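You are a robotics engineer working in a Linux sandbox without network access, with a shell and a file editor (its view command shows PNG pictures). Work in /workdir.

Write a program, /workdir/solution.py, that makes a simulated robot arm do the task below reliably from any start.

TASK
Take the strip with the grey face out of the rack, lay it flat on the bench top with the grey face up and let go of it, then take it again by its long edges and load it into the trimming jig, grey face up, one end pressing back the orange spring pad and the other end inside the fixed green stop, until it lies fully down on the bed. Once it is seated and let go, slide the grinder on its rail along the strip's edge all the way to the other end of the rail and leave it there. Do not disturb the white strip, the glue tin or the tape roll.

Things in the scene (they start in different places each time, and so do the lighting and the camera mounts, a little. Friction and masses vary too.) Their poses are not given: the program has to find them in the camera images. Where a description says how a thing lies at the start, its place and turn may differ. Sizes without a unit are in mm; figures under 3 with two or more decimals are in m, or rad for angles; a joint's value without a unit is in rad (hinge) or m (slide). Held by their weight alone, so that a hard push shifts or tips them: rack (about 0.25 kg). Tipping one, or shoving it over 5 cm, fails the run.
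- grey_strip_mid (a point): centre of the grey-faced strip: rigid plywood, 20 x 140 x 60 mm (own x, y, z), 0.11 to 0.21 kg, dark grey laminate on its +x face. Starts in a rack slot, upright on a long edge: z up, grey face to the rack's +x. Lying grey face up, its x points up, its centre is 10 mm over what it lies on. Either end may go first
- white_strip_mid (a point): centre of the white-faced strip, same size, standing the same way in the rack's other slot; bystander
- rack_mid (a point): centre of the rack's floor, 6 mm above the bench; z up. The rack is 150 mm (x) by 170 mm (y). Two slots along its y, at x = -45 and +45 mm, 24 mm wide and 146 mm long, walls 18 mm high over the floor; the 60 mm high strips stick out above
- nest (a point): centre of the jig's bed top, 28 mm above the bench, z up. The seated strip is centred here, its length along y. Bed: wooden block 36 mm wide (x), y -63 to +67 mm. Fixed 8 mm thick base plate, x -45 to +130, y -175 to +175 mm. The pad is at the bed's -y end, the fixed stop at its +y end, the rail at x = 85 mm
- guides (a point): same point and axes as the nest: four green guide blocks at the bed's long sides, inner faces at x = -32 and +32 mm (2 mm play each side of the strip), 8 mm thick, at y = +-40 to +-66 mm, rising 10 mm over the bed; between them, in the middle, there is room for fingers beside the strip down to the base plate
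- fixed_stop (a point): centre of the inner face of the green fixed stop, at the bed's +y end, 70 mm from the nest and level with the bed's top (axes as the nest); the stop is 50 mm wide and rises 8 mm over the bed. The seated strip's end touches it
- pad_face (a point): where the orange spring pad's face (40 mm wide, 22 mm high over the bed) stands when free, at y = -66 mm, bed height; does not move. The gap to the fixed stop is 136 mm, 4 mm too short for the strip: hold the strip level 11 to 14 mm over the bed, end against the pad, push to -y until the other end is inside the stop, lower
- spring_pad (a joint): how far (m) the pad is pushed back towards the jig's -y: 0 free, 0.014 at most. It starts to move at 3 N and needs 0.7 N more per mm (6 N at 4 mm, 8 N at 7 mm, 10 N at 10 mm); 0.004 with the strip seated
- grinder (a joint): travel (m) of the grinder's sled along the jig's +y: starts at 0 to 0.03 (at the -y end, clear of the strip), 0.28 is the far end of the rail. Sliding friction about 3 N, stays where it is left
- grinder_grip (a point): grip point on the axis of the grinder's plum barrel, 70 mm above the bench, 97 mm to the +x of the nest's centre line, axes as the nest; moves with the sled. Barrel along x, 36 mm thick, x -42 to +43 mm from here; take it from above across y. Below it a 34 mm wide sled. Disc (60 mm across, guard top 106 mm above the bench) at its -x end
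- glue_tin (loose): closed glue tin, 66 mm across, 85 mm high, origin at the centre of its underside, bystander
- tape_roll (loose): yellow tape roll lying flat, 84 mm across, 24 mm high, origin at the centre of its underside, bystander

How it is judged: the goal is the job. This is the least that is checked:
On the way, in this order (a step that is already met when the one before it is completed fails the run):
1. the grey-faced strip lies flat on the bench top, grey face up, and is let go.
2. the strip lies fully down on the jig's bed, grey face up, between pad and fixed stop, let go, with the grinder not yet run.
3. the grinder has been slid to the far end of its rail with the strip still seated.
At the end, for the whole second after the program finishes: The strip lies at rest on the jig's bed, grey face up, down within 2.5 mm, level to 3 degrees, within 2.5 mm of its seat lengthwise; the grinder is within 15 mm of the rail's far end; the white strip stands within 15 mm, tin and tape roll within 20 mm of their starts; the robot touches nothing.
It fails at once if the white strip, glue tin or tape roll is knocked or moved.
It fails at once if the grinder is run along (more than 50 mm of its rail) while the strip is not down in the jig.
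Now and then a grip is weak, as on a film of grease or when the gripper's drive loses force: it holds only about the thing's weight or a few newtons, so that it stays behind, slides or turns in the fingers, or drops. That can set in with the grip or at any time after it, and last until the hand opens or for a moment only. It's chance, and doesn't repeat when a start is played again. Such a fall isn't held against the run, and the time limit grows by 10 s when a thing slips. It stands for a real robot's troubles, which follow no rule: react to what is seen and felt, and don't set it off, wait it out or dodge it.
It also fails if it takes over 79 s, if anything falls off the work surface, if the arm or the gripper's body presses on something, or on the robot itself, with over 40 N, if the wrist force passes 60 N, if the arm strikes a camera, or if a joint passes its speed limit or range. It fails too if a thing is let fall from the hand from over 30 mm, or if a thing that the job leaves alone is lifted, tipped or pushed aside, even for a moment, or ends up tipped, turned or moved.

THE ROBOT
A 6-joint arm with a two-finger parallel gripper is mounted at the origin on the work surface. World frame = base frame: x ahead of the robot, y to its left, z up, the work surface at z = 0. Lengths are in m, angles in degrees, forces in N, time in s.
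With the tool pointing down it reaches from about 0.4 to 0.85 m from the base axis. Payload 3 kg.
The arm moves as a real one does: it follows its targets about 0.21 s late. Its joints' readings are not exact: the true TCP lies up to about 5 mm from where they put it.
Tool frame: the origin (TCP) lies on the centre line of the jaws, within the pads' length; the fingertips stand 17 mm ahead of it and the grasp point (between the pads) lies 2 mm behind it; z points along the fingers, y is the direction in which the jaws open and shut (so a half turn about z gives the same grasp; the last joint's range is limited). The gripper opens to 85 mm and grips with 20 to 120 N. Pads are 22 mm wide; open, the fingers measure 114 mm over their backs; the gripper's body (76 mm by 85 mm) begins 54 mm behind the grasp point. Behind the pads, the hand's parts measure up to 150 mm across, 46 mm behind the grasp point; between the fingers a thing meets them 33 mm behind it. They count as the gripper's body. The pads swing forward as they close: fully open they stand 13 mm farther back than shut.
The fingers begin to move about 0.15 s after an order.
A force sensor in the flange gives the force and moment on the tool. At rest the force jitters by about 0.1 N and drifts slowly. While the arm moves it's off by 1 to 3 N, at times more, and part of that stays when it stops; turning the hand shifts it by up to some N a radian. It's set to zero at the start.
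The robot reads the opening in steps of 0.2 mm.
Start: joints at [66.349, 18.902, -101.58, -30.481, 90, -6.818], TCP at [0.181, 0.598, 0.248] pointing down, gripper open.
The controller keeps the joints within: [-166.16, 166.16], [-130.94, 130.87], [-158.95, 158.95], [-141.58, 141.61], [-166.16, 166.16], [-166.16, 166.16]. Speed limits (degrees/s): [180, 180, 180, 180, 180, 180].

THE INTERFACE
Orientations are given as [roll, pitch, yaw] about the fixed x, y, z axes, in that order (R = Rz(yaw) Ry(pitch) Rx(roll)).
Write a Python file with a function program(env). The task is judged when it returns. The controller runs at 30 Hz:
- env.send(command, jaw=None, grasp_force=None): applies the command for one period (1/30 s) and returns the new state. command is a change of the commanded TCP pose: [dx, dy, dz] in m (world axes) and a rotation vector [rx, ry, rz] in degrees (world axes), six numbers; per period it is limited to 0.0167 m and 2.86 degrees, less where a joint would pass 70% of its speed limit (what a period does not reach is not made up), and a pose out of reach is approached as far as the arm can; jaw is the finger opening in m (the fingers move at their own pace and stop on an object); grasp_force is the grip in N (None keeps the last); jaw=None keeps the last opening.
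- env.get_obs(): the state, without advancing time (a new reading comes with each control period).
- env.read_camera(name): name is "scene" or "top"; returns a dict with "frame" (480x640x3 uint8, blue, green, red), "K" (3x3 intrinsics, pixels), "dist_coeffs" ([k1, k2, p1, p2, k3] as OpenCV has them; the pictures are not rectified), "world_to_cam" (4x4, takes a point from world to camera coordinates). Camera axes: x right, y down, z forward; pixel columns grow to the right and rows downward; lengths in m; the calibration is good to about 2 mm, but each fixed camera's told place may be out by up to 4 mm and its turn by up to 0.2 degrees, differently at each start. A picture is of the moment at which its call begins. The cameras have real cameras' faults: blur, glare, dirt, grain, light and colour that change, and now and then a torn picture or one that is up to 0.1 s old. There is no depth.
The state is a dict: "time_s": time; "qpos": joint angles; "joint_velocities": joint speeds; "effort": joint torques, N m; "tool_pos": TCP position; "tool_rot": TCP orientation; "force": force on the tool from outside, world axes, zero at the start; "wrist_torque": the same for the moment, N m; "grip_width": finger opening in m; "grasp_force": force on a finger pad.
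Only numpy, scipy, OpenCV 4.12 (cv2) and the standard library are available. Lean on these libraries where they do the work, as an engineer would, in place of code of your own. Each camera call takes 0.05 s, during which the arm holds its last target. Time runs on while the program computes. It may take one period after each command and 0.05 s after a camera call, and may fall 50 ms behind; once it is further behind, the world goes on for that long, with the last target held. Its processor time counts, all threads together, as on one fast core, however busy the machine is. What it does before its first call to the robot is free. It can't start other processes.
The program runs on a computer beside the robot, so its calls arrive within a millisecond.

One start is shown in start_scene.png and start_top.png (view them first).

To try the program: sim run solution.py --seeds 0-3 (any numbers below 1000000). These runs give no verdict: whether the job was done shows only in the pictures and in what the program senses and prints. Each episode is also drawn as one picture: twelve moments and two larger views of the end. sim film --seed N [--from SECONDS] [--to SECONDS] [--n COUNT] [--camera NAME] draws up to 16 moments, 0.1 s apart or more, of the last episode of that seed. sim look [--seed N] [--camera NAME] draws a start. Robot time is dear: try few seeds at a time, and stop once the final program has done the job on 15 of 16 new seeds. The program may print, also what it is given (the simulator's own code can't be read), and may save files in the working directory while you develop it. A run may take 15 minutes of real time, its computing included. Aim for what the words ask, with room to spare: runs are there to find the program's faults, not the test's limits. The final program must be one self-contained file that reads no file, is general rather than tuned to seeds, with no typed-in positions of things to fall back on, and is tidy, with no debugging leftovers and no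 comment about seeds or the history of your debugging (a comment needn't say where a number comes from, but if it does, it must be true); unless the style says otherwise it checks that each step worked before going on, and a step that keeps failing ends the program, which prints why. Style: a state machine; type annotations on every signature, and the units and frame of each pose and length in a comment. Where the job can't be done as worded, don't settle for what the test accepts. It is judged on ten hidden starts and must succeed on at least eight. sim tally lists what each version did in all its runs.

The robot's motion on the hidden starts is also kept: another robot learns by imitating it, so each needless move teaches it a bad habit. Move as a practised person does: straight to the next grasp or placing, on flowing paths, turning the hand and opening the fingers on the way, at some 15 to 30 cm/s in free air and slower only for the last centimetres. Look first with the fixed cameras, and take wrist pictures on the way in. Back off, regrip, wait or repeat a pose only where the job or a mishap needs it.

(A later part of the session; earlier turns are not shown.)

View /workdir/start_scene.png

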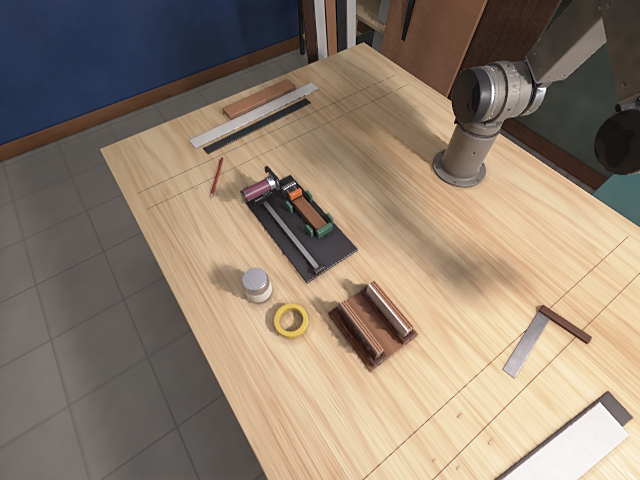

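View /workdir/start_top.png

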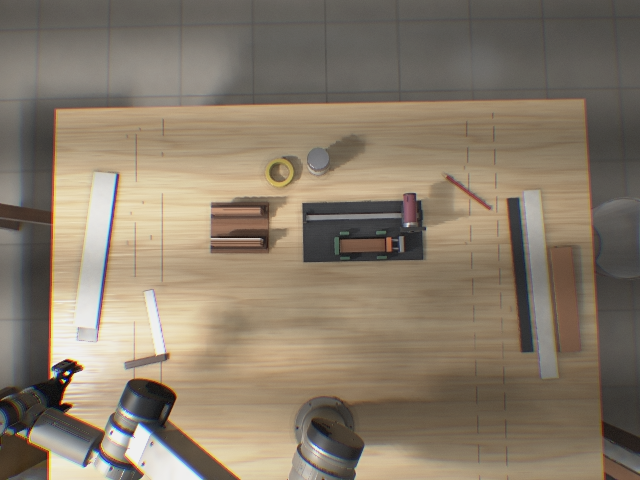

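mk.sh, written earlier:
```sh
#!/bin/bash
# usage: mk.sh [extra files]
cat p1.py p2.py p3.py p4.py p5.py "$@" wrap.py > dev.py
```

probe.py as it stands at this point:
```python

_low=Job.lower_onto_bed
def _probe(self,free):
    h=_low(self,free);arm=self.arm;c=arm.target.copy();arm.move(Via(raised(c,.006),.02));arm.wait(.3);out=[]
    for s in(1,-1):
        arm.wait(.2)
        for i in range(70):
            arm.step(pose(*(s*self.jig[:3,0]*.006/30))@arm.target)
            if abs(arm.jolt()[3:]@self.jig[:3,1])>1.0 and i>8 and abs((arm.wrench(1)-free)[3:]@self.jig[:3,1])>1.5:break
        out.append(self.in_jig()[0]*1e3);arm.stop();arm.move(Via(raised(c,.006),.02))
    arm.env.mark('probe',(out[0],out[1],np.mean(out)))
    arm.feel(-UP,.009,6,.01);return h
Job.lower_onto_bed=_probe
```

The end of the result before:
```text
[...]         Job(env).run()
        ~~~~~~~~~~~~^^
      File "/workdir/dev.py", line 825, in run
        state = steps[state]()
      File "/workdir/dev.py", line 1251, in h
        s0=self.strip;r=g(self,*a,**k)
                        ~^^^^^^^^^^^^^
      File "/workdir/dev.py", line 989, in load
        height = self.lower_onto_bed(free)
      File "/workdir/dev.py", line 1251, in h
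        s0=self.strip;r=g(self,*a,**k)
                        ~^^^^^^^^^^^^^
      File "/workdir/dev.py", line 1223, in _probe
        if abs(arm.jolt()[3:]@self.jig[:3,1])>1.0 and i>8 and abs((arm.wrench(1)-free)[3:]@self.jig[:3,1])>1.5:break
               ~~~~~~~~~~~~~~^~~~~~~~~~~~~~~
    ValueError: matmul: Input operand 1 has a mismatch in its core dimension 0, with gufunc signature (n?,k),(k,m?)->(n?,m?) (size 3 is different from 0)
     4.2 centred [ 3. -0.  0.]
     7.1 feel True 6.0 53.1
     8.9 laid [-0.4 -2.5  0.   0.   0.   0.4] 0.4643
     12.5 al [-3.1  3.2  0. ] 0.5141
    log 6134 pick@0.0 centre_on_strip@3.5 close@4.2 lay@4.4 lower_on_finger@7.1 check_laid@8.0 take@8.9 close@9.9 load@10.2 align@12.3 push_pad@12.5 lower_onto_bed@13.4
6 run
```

```bash
cd /workdir; sed -i 's/abs(arm.jolt()\[3:\]@/abs((arm.wrench(1)-np.mean(arm.wrenches[-8:-4],0))[3:]@/' probe.py; ./mk.sh probe.py; sim run dev.py --seeds 18 | grep -v drawn
```

```text
seed 18: ran (27.41 s, 0.16 s of it while the program computed)
  peaks (forces smoothed over 0.04 s; joint_speed as a share of its limit): {'wrist_N': 23.75, 'joint_speed': 0.45}
  printed:
     3.9 centred [3. 0. 0.]
     6.5 feel True 6.8 52.6
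     8.3 laid [-0.1 -0.5  0.   0.   0.   0.3] 0.4279
     12.2 al [-1.6  2.6  0. ] 0.5188
     18.4 probe 1.4725 -1.4327 0.0199
     19.2 feel True 3.7 47.6
     19.2 bed [-0.9 -6.  38.7] 8.7668
     21.5 seat True [-0.4 -0.9  0. ] 0.4813
     25.2 feel True 8.8 70.3
    Done: the strip is seated and the grinder is at the far end of its rail.
    log 4079 pick@0.0 centre_on_strip@3.2 close@3.9 lay@4.1 lower_on_finger@6.5 check_laid@7.4 take@8.3 close@9.2 load@9.6 align@12.1 push_pad@12.2 lower_onto_bed@13.2 grind@19.5 seen_seated@21.5
1 run
```

```bash
cd /workdir && cat -n solution.py | sed -n 1,620p
```

```bash
cd /workdir && cat mk.sh wrap.py inject.py plan.py; sim tally
```

```text
     1	"""Load the grey-faced strip into the trimming jig and run the grinder along it.
     2	
     3	Lengths are in m, angles in rad, forces in N and times in s unless a comment says otherwise.
     4	A Pose is a 4x4 matrix (or a stack of them) that takes points from a frame to its parent frame.
     5	
     6	Frames:
     7	  world  the robot's base frame; the bench top is z = 0
     8	  jig    the nest's axes, origin on the bench under the nest
     9	  rack   the rack's axes, origin on the bench under its centre
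    10	  strip  the strip's own: origin at its centre, x out of the grey face, y along its length
    11	  flat   the lying strip's: origin at its centre, z out of the upper face, y along its length
    12	  tool   origin at the TCP, z along the fingers, y along the jaws
    13	"""
    14	from __future__ import annotations
    15	
    16	import itertools
    17	from dataclasses import dataclass
    18	from enum import Enum, auto
    19	from typing import Any, Callable, Sequence
    20	
    21	import cv2
    22	import numpy as np
    23	from scipy.ndimage import maximum_filter1d
    24	from scipy.signal import fftconvolve
    25	from scipy.spatial.transform import Rotation
    26	
    27	Array = np.ndarray
    28	Pose = np.ndarray
    29	MM = 1e-3
    30	DEG = np.pi / 180
    31	UP = np.array([0.0, 0.0, 1.0])
    32	
    33	
    34	class Abort(Exception):
    35	    """The job cannot go on; the message says why."""
    36	
    37	
    38	class Mishap(Exception):
    39	    """A step did not work, and the strip has to be found again; the message says what happened."""
    40	
    41	
    42	# ------------------------------------------------------------------------------------ geometry
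    43	
    44	def pose(x: Any = 0.0, y: Any = 0.0, z: Any = 0.0,
    45	         roll: Any = 0.0, pitch: Any = 0.0, yaw: Any = 0.0) -> Pose:
    46	    """Shift (m) and turn (rad, Rz Ry Rx) in the parent frame; arrays give a stack of poses."""
    47	    values = np.stack(np.broadcast_arrays(x, y, z, roll, pitch, yaw), -1).astype(float)
    48	    rows = values.reshape(-1, 6)
    49	    result = np.tile(np.eye(4), (len(rows), 1, 1))
    50	    result[:, :3, :3] = Rotation.from_euler("xyz", rows[:, 3:]).as_matrix()
    51	    result[:, :3, 3] = rows[:, :3]
    52	    return result.reshape(*values.shape[:-1], 4, 4)
    53	
    54	
    55	def apply(frame: Pose, points: Array) -> Array:
    56	    """Points (n x 3, m) of `frame`, or of each of a stack of frames, in the parent frame."""
    57	    return points @ np.swapaxes(frame[..., :3, :3], -1, -2) + frame[..., None, :3, 3]
    58	
    59	
    60	def inverse(frame: Pose) -> Pose:
    61	    return np.linalg.inv(frame)
    62	
    63	
    64	def moved(frame: Pose, shift: Array) -> Pose:
    65	    """`frame` shifted by a vector (m) of its parent frame."""
    66	    return pose(*shift) @ frame
    67	
    68	
    69	def raised(frame: Pose, height: float) -> Pose:
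    70	    """A world pose moved up by `height` (m)."""
    71	    return moved(frame, height * UP)
    72	
    73	
    74	def level(frame: Pose) -> Pose:
    75	    """The level world frame on the bench under a world pose, with the same heading of y."""
    76	    return pose(frame[0, 3], frame[1, 3], yaw=np.arctan2(-frame[0, 1], frame[1, 1]))
    77	
    78	
    79	def mean_pose(poses: Sequence[Pose]) -> Pose:
    80	    result = np.mean(poses, 0)
    81	    result[:3, :3] = Rotation.from_matrix(result[:3, :3]).as_matrix()
    82	    return result
    83	
    84	
    85	def distance_between(first: Pose, second: Pose) -> float:
    86	    """Distance (m) between the origins of two poses in the same frame."""
    87	    return float(np.linalg.norm(first[:3, 3] - second[:3, 3]))
    88	
    89	
    90	def turn_between(first: Pose, second: Pose) -> float:
    91	    """Angle (rad) between two poses in the same frame."""
    92	    return float(np.arccos(np.clip((np.sum(first[:3, :3] * second[:3, :3]) - 1) / 2, -1, 1)))
    93	
    94	
    95	def grid(*axes: Any) -> list[Array]:
    96	    """All combinations of the values on the axes, as one flat array per axis."""
    97	    return [values.ravel() for values in np.meshgrid(*axes, indexing="ij")]
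    98	
    99	
   100	def box(x: tuple[float, float], y: tuple[float, float], z: tuple[float, float]) -> Array:
   101	    """A box as its lowest and highest corner (2 x 3, m), from its extents in mm."""
   102	    return np.array([x, y, z], float).T * MM
   103	
   104	
   105	def box_distance(bounds: Array, points: Array) -> Array:
   106	    """Signed distance (m), seen from above, of points (m) from a box in the same frame."""
   107	    x, y = (np.maximum(bounds[0, i] - points[..., i], points[..., i] - bounds[1, i]) for i in (0, 1))
   108	    return np.hypot(np.maximum(x, 0), np.maximum(y, 0)) + np.minimum(np.maximum(x, y), 0)
   109	
   110	
   111	def footprint(x: tuple[float, float], y: tuple[float, float]) -> Array:
   112	    """Points (m) at most 25 mm apart that cover a level rectangle whose extents are in mm."""
   113	    axes = [np.linspace(low, high, 2 + int((high - low) / 25)) for low, high in (x, y)]
   114	    return np.stack(grid(*axes, 0), -1) * MM
   115	
   116	
   117	# ------------------------------------------------------------------------------------ the things
   118	
   119	STRIP = box((-10, 10), (-70, 70), (-30, 30))  # strip frame
   120	CORNERS = np.stack(grid(*STRIP.T), -1)  # m, strip frame
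   121	THICKNESS, WIDTH = 20 * MM, 60 * MM
   122	LAMINATE = box((-30, 30), (-70, 70), (7, 10))  # flat frame, grey face up
   123	RACK_FLOOR = box((-75, 75), (-85, 85), (0, 6))  # rack frame
   124	SLOTS = (-45 * MM, 45 * MM)  # rack x
   125	JIG_BASE = box((-45, 130), (-175, 175), (0, 8))  # jig frame
   126	BED_TOP = 28 * MM  # over the bench
   127	SEAT = pose(z=BED_TOP + THICKNESS / 2)  # flat frame of the seated strip, in the jig frame
   128	GRINDER_GRIP = pose(x=97 * MM, z=70 * MM)  # jig frame, for the grinder at jig y = 0
   129	RAIL_END = 140 * MM  # jig y of the grinder at the far end of its travel
   130	
   131	
   132	# ------------------------------------------------------------------------------------ vision
   133	
   134	AREA = np.array([[0.24, -0.56], [0.92, 0.62]])  # m, world x and y: the corners of the area searched
   135	CELL = 4 * MM  # side of a pixel of View.plan
   136	PLAN_SHAPE = np.round((AREA[1] - AREA[0]) / CELL).astype(int)
   137	BLUE, GREEN, RED = np.eye(3)  # weights on the colour channels
   138	WARM = RED - BLUE
   139	FLAT_STEPS = np.array([2 * MM, 2 * MM, 0, 0, 0, 1 * DEG])  # search steps for a thing on the bench
   140	
   141	Part = tuple[Array, Array]  # a box (m, thing's frame) and weights under which it outshines its rim
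   142	JIG_PARTS: list[Part] = [
   143	    (JIG_BASE, -(BLUE + GREEN + RED) / 6),
   144	    (box((-18, 18), (-63, 67), (8, 28)), 3 * RED - 2 * GREEN),  # bed
   145	    (box((-25, 25), (70, 82), (8, 36)), 5 * GREEN - 4 * RED),  # fixed stop
   146	    *[(box(x, y, (8, 38)), 5 * GREEN - 4 * RED)  # guides
   147	      for x in ((-40, -32), (32, 40)) for y in ((-66, -40), (40, 66))],
   148	]
   149	FLOOR_PART: Part = (RACK_FLOOR, 0.5 * RED - 1.5 * GREEN)
   150	LAMINATE_PART: Part = (LAMINATE, -0.5 * RED - WARM)
   151	BARREL_PART: Part = (box((-25, 43), (-17, 17), (0, 0)), 3 * (RED - GREEN))  # about the grip point
   152	
   153	
   154	class View:
   155	    """One undistorted picture with its camera."""
   156	
   157	    def __init__(self, shots: Sequence[dict], hand: Array) -> None:
   158	        """`shots` are one or three readings of a camera; the median of three drops a torn one.
   159	
   160	        `hand` holds spheres (m: world centre, radius) that hide what lies behind them.
   161	        """
   162	        frames = [shot["frame"] for shot in shots]
   163	        frame = frames[0]
   164	        if len(frames) == 3:
   165	            frame = cv2.max(cv2.min(*frames[:2]), cv2.min(cv2.max(*frames[:2]), frames[2]))
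   166	        intrinsics, world_to_cam = np.asarray(shots[0]["K"]), np.asarray(shots[0]["world_to_cam"])
   167	        self.hand = hand
   168	        self.matrix = intrinsics @ world_to_cam[:3]  # world (m) to homogeneous pixels
   169	        self.eye = inverse(world_to_cam)[:3, 3]  # m, world
   170	        self.image = cv2.undistort(frame, intrinsics, np.asarray(shots[0]["dist_coeffs"])).astype(np.float32)
   171	        self.image /= np.median(self.plan(0.0)[::4, ::4], axis=(0, 1))  # the bench reads about 1
   172	
   173	    def project(self, points: Array) -> Array:
   174	        """Pixels of world points (... x 3, m)."""
   175	        pixels = points @ self.matrix[:, :3].T + self.matrix[:, 3]
   176	        return pixels[..., :2] / pixels[..., 2:]
   177	
   178	    def sees(self, points: Array) -> Array:
   179	        """Which of the world points (n x 3, m) the hand leaves in sight."""
   180	        rays = self.eye - points
   181	        rays /= np.linalg.norm(rays, axis=1, keepdims=True)
   182	        to_hand = self.hand[:, None, :3] - points
   183	        along = np.maximum((to_hand * rays).sum(-1, keepdims=True), 0)
   184	        return (np.linalg.norm(to_hand - along * rays, axis=-1) > self.hand[:, 3:]).all(0)
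   185	
   186	    def sample(self, pixels: Array) -> Array:
   187	        """Colours at pixel positions (m x n x 2)."""
   188	        return cv2.remap(self.image, pixels.astype(np.float32), None, cv2.INTER_LINEAR,
   189	                         borderMode=cv2.BORDER_REPLICATE)
   190	
   191	    def patch(self, frame: Pose, bounds: Array) -> Array:
   192	        """Colours (n x 3) at points spread over a box (m) of the world pose `frame`."""
   193	        axes = [np.linspace(low, high, 1 + int(np.sqrt((high - low) / MM))) for low, high in bounds.T]
   194	        return self.sample(self.project(apply(frame, np.stack(grid(*axes), -1)))[None])[0]
   195	
   196	    def plan(self, height: float) -> Array:
   197	        """The area redrawn from above for things at `height` (m); rows are world x, columns y."""
   198	        cell_to_world = np.array([[0, CELL, AREA[0, 0]], [CELL, 0, AREA[0, 1]], [0, 0, height], [0, 0, 1]])
   199	        return cv2.warpPerspective(self.image, self.matrix @ cell_to_world, PLAN_SHAPE[::-1],
   200	                                   flags=cv2.INTER_LINEAR | cv2.WARP_INVERSE_MAP, borderMode=cv2.BORDER_REPLICATE)
   201	
   202	
   203	class Outline:
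   204	    """Sample points on the outlines of a thing's parts, as one camera sees them."""
   205	
   206	    def __init__(self, view: View, parts: Sequence[Part], guess: Pose, spacing: float = 5 * MM) -> None:
   207	        """The thing is at about the world pose `guess`; the points lie `spacing` (m) apart."""
   208	        eye = apply(inverse(guess), view.eye[None])[0]
   209	        points, normals, weights = [], [], []
   210	        for bounds, colour in parts:
   211	            centre = view.project(apply(guess, bounds.mean(0)[None]))[0]
   212	            facing = np.array([eye < bounds[0], eye > bounds[1]])
   213	            for axis, i, j in itertools.product(range(3), (0, 1), (0, 1)):
   214	                a, b = (axis + 1) % 3, (axis + 2) % 3
   215	                count = int((bounds[1, axis] - bounds[0, axis]) / spacing)
   216	                if facing[i, a] == facing[j, b] or count < 2:
   217	                    continue
   218	                edge = np.linspace(*bounds, 2 * count + 1)[1::2]
   219	                edge[:, a], edge[:, b] = bounds[i, a], bounds[j, b]
   220	                first, last = view.project(apply(guess, edge[[0, -1]]))
   221	                normal = (last - first)[::-1] * (1, -1)
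   222	                normal *= np.sign(normal @ (centre - first)) / np.linalg.norm(normal)
   223	                points.append(edge)
   224	                normals.append(np.tile(normal, (count, 1)))
   225	                weights.append(np.tile(colour, (count, 1)))
   226	        seen = view.sees(apply(guess, np.concatenate(points)))
   227	        self.view = view
   228	        self.points = np.concatenate(points)[seen]  # m, thing's frame
   229	        self.normals = np.concatenate(normals)[seen]  # pixels, pointing inward
   230	        self.weights = np.concatenate(weights)[seen]
   231	
   232	    def contrast(self, poses: Pose, reach: float) -> Array:
   233	        """Mean step in colour (-1 to 1) across the outline, `reach` pixels each way, per world pose."""
   234	        if len(self.points) < 4:
   235	            return np.zeros(len(poses))
   236	        pixels = self.view.project(apply(poses, self.points))
   237	        step = self.view.sample(pixels + reach * self.normals) - self.view.sample(pixels - reach * self.normals)
   238	        return np.tanh(2 * np.einsum("pnc,nc->pn", step, self.weights)).mean(1)
   239	
   240	
   241	def climb(score: Callable[[Pose], Array], guess: Pose, steps: Array, rounds: int) -> tuple[Pose, float]:
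   242	    """Pattern search for the best world pose. `steps` (m, rad; own frame) of zero hold their axis."""
   243	    moves = np.stack(grid(*[(0, -step, step) if step else (0,) for step in steps]))
   244	    moves = moves[:, np.count_nonzero(moves, axis=0) <= 2]
   245	    best = 0.0
   246	    for _ in range(rounds):
   247	        shifts = pose(*moves)
   248	        for _ in range(6):
   249	            scores = score(guess @ shifts)
   250	            index = int(np.argmax(scores))
   251	            guess, best = guess @ shifts[index], float(scores[index])
   252	            if index == 0:
   253	                break
   254	        moves = moves / 2
   255	    return guess, best
   256	
   257	
   258	def search_outline(view: View, parts: Sequence[Part], guess: Pose, reach: float,
   259	                   turn: float = 0.0) -> tuple[Pose, float]:
   260	    """Best world pose on a grid within `reach` (m) and `turn` (rad) of `guess`, and its contrast."""
   261	    offsets = np.linspace(-reach, reach, 1 + 2 * int(np.ceil(reach / (6 * MM))))
   262	    poses = guess @ pose(*grid(offsets, offsets, 0, 0, 0, np.linspace(-turn, turn, 5 if turn else 1)))
   263	    scores = Outline(view, parts, guess, 17 * MM).contrast(poses, 2.5)
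   264	    return poses[np.argmax(scores)], float(scores.max())
   265	
   266	
   267	def fit_outline(view: View, parts: Sequence[Part], guess: Pose, steps: Array = FLAT_STEPS) -> tuple[Pose, float]:
   268	    """The world pose near `guess` at which the parts' outlines match the picture, and their contrast."""
   269	    outline = Outline(view, parts, guess)
   270	    guess, _ = climb(lambda poses: outline.contrast(poses, 2.5), guess, 2 * steps, 2)
   271	    return climb(lambda poses: outline.contrast(poses, 0.8), guess, steps / 2, 4)
   272	
   273	
   274	def find_rectangle(feature: Array, bounds: Array) -> Pose:
   275	    """Rough world pose, up to a half turn, of the centred box (m) in which a plan's `feature` stands out."""
   276	    feature = cv2.resize(feature.astype(np.float32), None, fx=0.5, fy=0.5, interpolation=cv2.INTER_AREA)
< truncated lines 277-396 >
..., edge) @ BLUE) for edge in edges)
   397	                       for view, rack in zip(self.views, racks))
   398	
   399	        lines = {(slot, side): line(slot, side) for slot in SLOTS for side in (-1, 1)}
   400	        white, side = max(lines, key=lambda key: 2 * lines[key] - lines[-key[0], key[1]] - lines[key[0], -key[1]])
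   401	        grey, plywood = -white * side, box((-10, 7), (-70, 70), (66, 66))
   402	        parts = [FLOOR_PART, (plywood + (grey, 0, 0), 2 * WARM + RED), (plywood - (grey, 0, 0), 2 * WARM + 0.3 * RED)]
   403	        turn = pose(yaw=0 if side > 0 else np.pi)
   404	        return [fit_outline(view, parts, rack @ turn)[0] for view, rack in zip(self.views, racks)], grey
   405	
   406	    def offset(self, camera: int, near: Pose) -> Array:
   407	        """How far (m, world) a camera (0 top, 1 scene) puts things near a world pose from their place here."""
   408	        if distance_between(near, self.jig) < distance_between(near, self.rack):
   409	            return (self.jigs[camera] - self.jig)[:3, 3]
   410	        return (self.racks[camera] - self.rack)[:3, 3]
   411	
   412	
   413	# ------------------------------------------------------------------------------------ a fallen strip
   414	
   415	# Blue, green and red of the strip's faces as shares of the bench's, and the range of light on them.
   416	FACE_COLOURS = ((np.array([0.50, 0.39, 0.32]), 0.3, 2.0),  # laminate
   417	                (np.array([0.64, 0.66, 0.82]), 0.25, 1.4),  # plywood edges
   418	                (np.array([0.87, 0.85, 1.00]), 0.4, 1.4))  # bare back
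   419	Surface = tuple[Array, Array, Array]  # points (m, strip frame), areas as normals (m2), evidence channels
   420	
   421	
   422	def strip_surface(spacing: float, rim: float) -> Surface:
   423	    """Points about `spacing` (m) apart on the strip's faces, and on rims that count as `rim` (m) wide."""
   424	    points, areas, channels = [], [], []
   425	    size = STRIP[1] - STRIP[0]
   426	    spread = [np.linspace(*STRIP[:, i], 2 * max(1, round(size[i] / spacing)) + 1)[1::2] for i in range(3)]
   427	    for axis, side in itertools.product(range(3), (0, 1)):
   428	        normal = np.eye(3)[axis] * (2 * side - 1)
   429	        axes = [STRIP[side, i] if i == axis else spread[i] for i in range(3)]
   430	        face = np.stack(grid(*axes), -1)
   431	        points.append(face)
   432	        areas.append(np.tile(normal * size.prod() / size[axis] / len(face), (len(face), 1)))
   433	        channels.append(np.where(face[:, 0] > 7 * MM, 0, 2 if (axis, side) == (0, 0) else 1))
   434	        for other in {0, 1, 2} - {axis} if rim else ():
   435	            edge = np.stack(grid(*[STRIP[:, i] if i == other else axes[i] for i in range(3)]), -1)
   436	            points.append(edge)
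   437	            areas.append(np.tile(normal * rim * spacing, (len(edge), 1)))
   438	            channels.append(np.full(len(edge), 3))
   439	    return np.concatenate(points), np.concatenate(areas), np.concatenate(channels)
   440	
   441	
   442	def mismatch(image: Array, colour: Array, darkest: float, brightest: float) -> Array:
   443	    """0 to 1: how far each pixel is from `colour` under any light within the given factors."""
   444	    colour = colour.astype(np.float32)
   445	    light = np.einsum("...c,...c", image, colour) / np.einsum("...c,...c", colour, colour)
   446	    rest = image - np.clip(light, darkest, brightest)[..., None] * colour
   447	    return np.minimum(np.einsum("...c,...c", rest, rest) / (0.06 + 0.05 * image[..., 1]) ** 2, 1)
   448	
   449	
   450	class Evidence:
   451	    """One camera's evidence for the strip: edges, and pixels that have changed to its colours."""
   452	
   453	    def __init__(self, view: View, start: View, bench: Bench, offset: Array) -> None:
   454	        """`start` is the same camera's first picture, `offset` (m, world) its error (see Bench.offset)."""
   455	        self.view, self.offset = view, offset
   456	        image = cv2.blur(view.image, (3, 3))
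   457	        changed = mismatch(image, cv2.blur(start.image, (3, 3)) + 1e-3, 0.45, 2.0)
   458	        # Where the strip stood at the start, the rack or the bare bench shows once it has gone.
   459	        corners = start.project(apply(moved(bench.strip, offset), CORNERS + 4 * MM * np.sign(CORNERS)))
   460	        stood = cv2.fillConvexPoly(np.zeros(changed.shape, np.uint8), cv2.convexHull(corners.astype(np.int32)), 1) > 0
   461	        floor = np.percentile(view.patch(moved(bench.rack, offset), box((-20, 20), (-60, 60), (6, 6))), 75, axis=0)
   462	        changed[stood] = np.minimum(mismatch(image[stood], floor, 0.3, 1.15),
   463	                                    mismatch(image[stood], np.ones(3), 0.6, 1.5))
   464	        smooth = cv2.GaussianBlur(np.sqrt(view.image), (0, 0), 0.7)
   465	        slope = sum(cv2.Sobel(smooth, -1, dx, 1 - dx, scale=1 / 8) ** 2 for dx in (0, 1))
   466	        self.maps = np.dstack([*(changed - 0.2 - 0.6 * mismatch(image, *face) for face in FACE_COLOURS),
   467	                               np.tanh(8 * np.sqrt(slope.sum(-1)))]).astype(np.float32)
   468	        for *centre, radius in view.hand:
   469	            sideways = np.linalg.svd([view.eye - centre])[2][1]
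   470	            middle, rim = view.project(np.array([centre, centre + 1.2 * radius * sideways]))
   471	            cv2.circle(self.maps, middle.astype(int), int(np.linalg.norm(rim - middle)), (0, 0, 0, 0), -1)
   472	
   473	    def score(self, poses: Pose, surface: Surface) -> Array:
   474	        """Evidence summed over the strip's image at each world pose; about 1 for its full face."""
   475	        points, areas, channels = surface
   476	        sight = self.view.eye - poses[:, :3, 3]
   477	        sight = np.einsum("pi,pij->pj", sight / np.linalg.norm(sight, axis=1, keepdims=True), poses[:, :3, :3])
   478	        pixels = self.view.project(apply(poses, points) + self.offset).astype(np.float32)
   479	        values = cv2.remap(self.maps, pixels, None, cv2.INTER_LINEAR)[:, np.arange(len(points)), channels]
   480	        return (values * np.maximum(sight @ areas.T, 0)).sum(1) / (140 * MM * WIDTH)
   481	
   482	
   483	def still_in_slot(views: Sequence[View], bench: Bench) -> bool:
   484	    """Whether the strip's place in the rack looks as it did at the start."""
   485	    along = np.arange(-70, 71, 4)
   486	    points = np.hstack([grid(np.arange(-14, 15, 2), along, 30), grid(10, along, np.arange(0, 30, 6))]).T * MM
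   487	    likeness = []
   488	    for camera, (view, start) in enumerate(zip(views, bench.views)):
   489	        poses = moved(bench.strip, bench.offset(camera, bench.strip)) @ pose(x=np.array([0, -3, -1.5, 1.5, 3]) * MM)
   490	        pixels = view.project(apply(poses, points))
   491	        likeness.append(np.corrcoef(start.sample(pixels[:1]).ravel(), view.sample(pixels).reshape(5, -1))[0, 1:].max())
   492	    return bool(np.mean(likeness) > 0.91)
   493	
   494	
   495	def find_strip(views: Sequence[View], bench: Bench, near: Pose) -> tuple[Pose, float]:
   496	    """World pose and score of a strip that left the hand at about the world pose `near`."""
   497	    evidence = [Evidence(view, start, bench, bench.offset(camera, near))
   498	                for camera, (view, start) in enumerate(zip(views, bench.views))]
   499	
   500	    def scorer(spacing: float, rim: float) -> Callable[[Pose], Array]:
   501	        surface = strip_surface(spacing, rim)
   502	
   503	        def score(poses: Pose) -> Array:
   504	            """The evidence, less a penalty for sinking into the bench or hanging in the air."""
   505	            lowest = apply(poses, CORNERS)[..., 2].min(1)
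   506	            support = np.max([o.top * (o.distance(poses[:, :3, 3]) < 10 * MM) for o in bench.obstacles], 0)
   507	            return (np.mean([camera.score(poses, surface) for camera in evidence], 0)
   508	                    - 30 * np.maximum(-lowest, lowest - support - 3 * MM).clip(0))
   509	        return score
   510	
   511	    coarse, medium, fine = scorer(30 * MM, 0), scorer(7 * MM, 6 * MM), scorer(3.5 * MM, 12 * MM)
   512	    offsets, turns = np.arange(-156, 157, 12) * MM, np.arange(-75, 90, 15) * DEG
   513	    guesses = [bench.strip]
   514	    for pitch, height in ((-90, 10), (-90, 38), (90, 10), (90, 38), (0, 33), (180, 33)):  # degrees, mm
   515	        poses = level(near) @ pose(*grid(offsets, offsets, height * MM, 0, pitch * DEG, turns))
   516	        guesses.append(poses[np.argmax(coarse(poses))])
   517	    steps = np.array([2 * MM, 2 * MM, 2 * MM, 2 * DEG, 4 * DEG, 2 * DEG])
   518	    guess, _ = max((climb(medium, guess, 2 * steps, 2) for guess in guesses), key=lambda candidate: candidate[1])
   519	    return climb(fine, guess, steps, 3)
   520	
   521	
   522	# ------------------------------------------------------------------------------------ the arm
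   523	
   524	PERIOD = 1 / 30
   525	FAST, NEAR, SLOW, CREEP = 0.28, 0.16, 0.07, 0.014  # m/s: free air, near things, last centimetres, feeling
   526	TURN_RATE = 70 * DEG  # rad/s
   527	JOINT_RATE = 105 * DEG  # rad/s, below the rate at which the controller cuts a command short
   528	JOINT_RANGE = np.array([160, 125, 157, 139, 160, 160]) * DEG  # a little inside the controller's
   529	INNER_RADIUS = 0.44  # m from the base axis: paths bow outward rather than cut inside this
   530	OPEN = 85 * MM
   531	SENSOR = 178 * MM  # the force sensor stands this far behind the TCP
   532	DOWN = pose(roll=np.pi, yaw=np.pi / 2)  # tool pointing along a frame's -z, jaws along its x
   533	HALF_TURN = pose(yaw=np.pi)
   534	
   535	
   536	def joints(tcp: Pose) -> Array:
   537	    """Joint angles (rad) for world TCP poses, elbow up; NaN where the pose is out of reach."""
   538	    shoulder, upper, fore, offset, wrist, hand = 0.2755, 0.3619, 0.3148, 0.0742, 0.232, 0.2099  # links, m
   539	    centre = tcp[..., :3, 3] - hand * tcp[..., :3, 2]
   540	    with np.errstate(invalid="ignore"):
   541	        q1 = np.arctan2(centre[..., 1], centre[..., 0]) - np.arcsin(offset / np.hypot(centre[..., 0], centre[..., 1]))
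   542	        local = pose(yaw=-np.nan_to_num(q1)) @ tcp  # in the frame that turns with the first joint
   543	        x, z = local[..., :3, 0], local[..., :3, 2]
   544	        lean = np.arctan2(z[..., 0], z[..., 2]) % (2 * np.pi) - np.pi / 2
   545	        link = np.stack([np.sin(lean), np.zeros_like(lean), np.cos(lean)], -1)
   546	        reach = local[..., :3, 3] - hand * z - wrist * link - (0, offset, shoulder)
   547	        bend = np.arccos(((reach ** 2).sum(-1) - upper ** 2 - fore ** 2) / (2 * upper * fore))
   548	        q2 = np.arctan2(reach[..., 0], reach[..., 2]) - np.arctan2(fore * np.sin(bend), upper + fore * np.cos(bend))
   549	        q6 = np.arctan2((np.cross(link, x) * z).sum(-1), (link * x).sum(-1))
   550	        return np.stack([q1, q2, -bend, lean - q2 - bend, np.arccos(-z[..., 1]), q6], -1)
   551	
   552	
   553	def reachable(tcps: Pose) -> bool:
   554	    """Whether the arm can run through a stack of world TCP poses."""
   555	    angles = joints(tcps)
   556	    return bool((np.abs(angles) < JOINT_RANGE).all() and (np.abs(np.diff(angles, axis=0)) < np.pi).all())
   557	
   558	
   559	def tip_reach(opening: float) -> float:
   560	    """How far (m) the fingertips stand ahead of the TCP at an opening (m)."""
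   561	    return 17 * MM - 13 * MM * (opening / OPEN) ** 2.6
   562	
   563	
   564	def hand_spheres(tcp: Pose, opening: float) -> Array:
   565	    """Spheres (m: world centre, radius) that roughly fill the hand at a world pose and opening (m)."""
   566	    finger = opening / 2 / MM + 6
   567	    spheres = [(0.0, 0.0, -back, 48) for back in range(90, 300, 35)]  # mm, tool frame
   568	    for side in (-1, 1):
   569	        spheres += [(0, side * finger, 4, 15), (0, side * finger, -16, 17), (0, side * (finger + 10), -38, 22),
   570	                    (0, side * 52, -65, 26), (0, side * finger * 0.6, -50, 24)]
   571	    table = np.array(spheres) * MM
   572	    return np.c_[apply(tcp, table[:, :3]), table[:, 3]]
   573	
   574	
   575	@dataclass
   576	class Via:
   577	    """A point on a path, with the speed and the finger opening on the way to it."""
   578	    tcp: Pose  # world
   579	    speed: float = FAST  # m/s
   580	    jaw: float | None = None  # m; None keeps the opening
   581	
   582	
   583	def blend(start: Pose, end: Pose, shares: Array) -> Pose:
   584	    """World poses at the given shares of the direct way from `start` to `end`."""
   585	    points = start[:3, 3] + shares[:, None] * (end[:3, 3] - start[:3, 3])
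   586	    least = np.minimum(np.interp(shares, (0, 1), (np.hypot(*start[:2, 3]), np.hypot(*end[:2, 3]))), INNER_RADIUS)
   587	    points[:, :2] *= np.maximum(1, least / np.hypot(*points.T[:2]))[:, None]
   588	    turn = Rotation.from_matrix(end[:3, :3] @ start[:3, :3].T).as_rotvec()
   589	    poses = pose(*points.T)
   590	    poses[:, :3, :3] = Rotation.from_rotvec(shares[:, None] * turn).as_matrix() @ start[:3, :3]
   591	    return poses
   592	
   593	
   594	def timed_path(start: Pose, vias: Sequence[Via]) -> tuple[Pose, list[float | None]]:
   595	    """One world TCP pose and jaw order (m) per period, with corners and changes of speed rounded."""
   596	    window = np.hanning(13)[1:-1]
   597	    poses, jaws, clock = [start[None]], [None] * (len(window) // 2), 0.0  # the clock counts periods
   598	    for via in vias:
   599	        samples = blend(start, via.tcp, np.linspace(0, 1, 9))
   600	        if not reachable(samples):
   601	            raise Abort(f"the arm cannot reach {np.round(via.tcp[:3, 3], 3)}")
   602	        duration = max(distance_between(start, via.tcp) / via.speed, turn_between(start, via.tcp) / TURN_RATE,
   603	                       8 * np.abs(np.diff(joints(samples), axis=0)).max() / JOINT_RATE) / PERIOD
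   604	        ticks = np.arange(int(clock) + 1, int(clock + duration) + 1)
   605	        if len(ticks):
   606	            poses.append(blend(start, via.tcp, (ticks - clock) / duration))
   607	        jaws += [via.jaw] * len(ticks)
   608	        start, clock = via.tcp, clock + duration
   609	    padded = np.pad(np.concatenate([*poses, start[None]]), ((len(window) - 2, len(window) - 1), (0, 0), (0, 0)), "edge")
   610	    path = np.lib.stride_tricks.sliding_window_view(padded, len(window), axis=0) @ (window / window.sum())
   611	    path[:, :3, :3] = Rotation.from_matrix(path[:, :3, :3]).as_matrix()
   612	    return path, jaws + [vias[-1].jaw] * (len(path) - len(jaws))
   613	
   614	
   615	class Arm:
   616	    """The robot, commanded in absolute world poses."""
   617	
   618	    def __init__(self, env: Any) -> None:
   619	        self.env = env
   620	        self.wrenches: list[Array] = []  # force (N) and moment (N m) on the tool, world axes, per period
```

```text
#!/bin/bash
cat solution.py "$@" wrap.py > dev.py


_program=program
np.set_printoptions(precision=2,suppress=True,linewidth=200)
class _Env:
    def __init__(s,e): s.e=e;s.log=[];s.pics=[];s.marks=[];s.o=e.get_obs();s.hook=None
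    def get_obs(s): s.o=s.e.get_obs();return s.o
    def send(s,c,jaw=None,grasp_force=None):
        if s.hook: c,jaw,grasp_force=s.hook(s,c,jaw,grasp_force)
        s.o=s.e.send(c,jaw=jaw,grasp_force=grasp_force);s.log.append((np.array(c),jaw,s.o));return s.o
    def read_camera(s,n):
        r=s.e.read_camera(n);s.pics.append((n,len(s.log),s.o,r));return r
    def mark(s,n,d=None):
        s.marks.append((n,len(s.log),s.o['time_s'],d))
        def f(x):
            if isinstance(x,np.ndarray) and x.shape==(4,4): return np.r_[x[:3,3]*1e3,Rotation.from_matrix(x[:3,:3]).as_euler('xyz',degrees=True)].round(1)
            if isinstance(x,np.ndarray) and np.abs(x).max()<.3 and len(x)==3: return (x*1e3).round(1)
            return round(float(x),4) if isinstance(x,(float,np.floating)) else x
        if isinstance(d,tuple): print(' %.1f'%s.o['time_s'],n,*map(f,d))
def _trace(name):
    g=getattr(Job,name)
    def h(self,*a,**k):
        _E.mark(name,{k:v for k,v in self.__dict__.items() if isinstance(v,np.ndarray)}|{'jigs':self.bench.jigs,'grinder':self.bench.grinder})
        s0=self.strip;r=g(self,*a,**k)
        if name=='align': _E.mark('al',((inverse(self.jig)@self.bench.jig)[:3,3],_last[0]))
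        if name=='centre_on_strip' and s0 is not self.strip: _E.mark('centred',((inverse(s0)@self.strip)[:3,3],))
        if name=='lower_onto_bed': _E.mark('bed',(self.in_jig(),self.pad_force(a[0])))
        if name=='check_laid': _E.mark('laid',(inverse(self.place)@self.strip,_last[0]))
        if name=='seen_seated': _E.mark('seat',(r,_last[1],_last[0]))
        if name=='resume': _E.mark('resume',(r.name,self.strip,self.grey_up,self.on_bench))
        return r
    setattr(Job,name,h)
_last=[0,0];_fo=fit_outline
def fit_outline(*a,**k):
    r=_fo(*a,**k);_last[:]=r[1],r[0];return r
_fl=fit_laminate
def fit_laminate(*a):
    r=_fl(*a);_last[:]=r[1],r[0];return r
_fs=find_strip
def find_strip(v,b,near):
    r=_fs(v,b,near);_E.mark('found',(near,r[1]));return r
_feel=Arm.feel
def _f(self,*a):
    p=self.tcp;r=_feel(self,*a);_E.mark('feel',(r,round(distance_between(p,self.tcp)*1e3,1),round(self.tcp[2,3]*1e3,1)));return r
Arm.feel=_f
for _n in [n for n in Job.__dict__ if n[0]!='_' and n not in('run','steer','in_jig','move_holding','go','holding','held','pad_force','turning_poses','touch_down','reach_for')]: _trace(_n)
def program(env):
    import pickle
    global _E
    e=_E=_Env(env)
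    if '_setup' in globals(): _setup(e)
    try: _program(e)
    finally:
        n='%04d'%(int(e.pics[0][3]['world_to_cam'][0,3]*1e7)%10000)
        print('log',n,' '.join('%s@%.1f'%(m[0],m[2]) for m in e.marks if isinstance(m[3],dict)))
        pickle.dump((e.log,e.pics,e.marks),open(f'data/run{n}.pkl','wb'))

def _setup(e):
    import os
    st={}
    def hook(s,c,jaw,f):
        if 'plan' not in st:
            k=int(s.pics[0][3]['world_to_cam'][0,3]*1e7)%10000
            st['plan']=_PLANS[k%len(_PLANS)];print('inject',st['plan'])
        name,dt=st['plan']
        t=[m[2] for m in s.marks if m[0]==name]
        if t and 'done' not in st:
            a=s.o['time_s']-t[0]-dt
            if a>0:
                st.setdefault('w',s.o['grip_width'])
                if a>.3: st['done']=1;return c,0.0,f
                return c,st['w']+.012,f
        return c,jaw,f
    e.hook=hook
_PLANS=[('load',1.0),('load',1.35),('press_pad',0)]
version 1, cap.py: 8 runs, on seeds 0-7; peak wrist force 0 N, highest fall 0 mm, largest shift of a thing to be left alone 0 mm
version 2, ex1.py: 1 runs, on seeds 3; peak wrist force 1 N, highest fall 0 mm, largest shift of a thing to be left alone 0 mm
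version 3, cap.py: 24 runs, on seeds 8-31; peak wrist force 0 N, highest fall 0 mm, largest shift of a thing to be left alone 0 mm
version 4, dev.py: 2 runs, on seeds 0-1; peak wrist force 60 N, highest fall 0 mm, largest shift of a thing to be left alone 3 mm
version 5, dev.py: 4 runs, on seeds 0-3; peak wrist force 25 N, highest fall 0 mm, largest shift of a thing to be left alone 1 mm
version 6, dev.py: 4 runs, on seeds 4-7; peak wrist force 16 N, highest fall 14 mm, largest shift of a thing to be left alone 2 mm
version 7, dev.py: 4 runs, on seeds 8-11; peak wrist force 63 N, highest fall 13 mm, largest shift of a thing to be left alone 2 mm
version 8, dev.py: 4 runs, on seeds 12-15; peak wrist force 36 N, highest fall 0 mm, largest shift of a thing to be left alone 4 mm
version 9, dev.py: 6 runs, on seeds 12-17; peak wrist force 22 N, highest fall 0 mm, largest shift of a thing to be left alone 2 mm
version 10, dev.py: 1 runs, on seeds 18; peak wrist force 24 N, highest fall 0 mm, largest shift of a thing to be left alone 1 mm
The program as it stands hasn't run.
```

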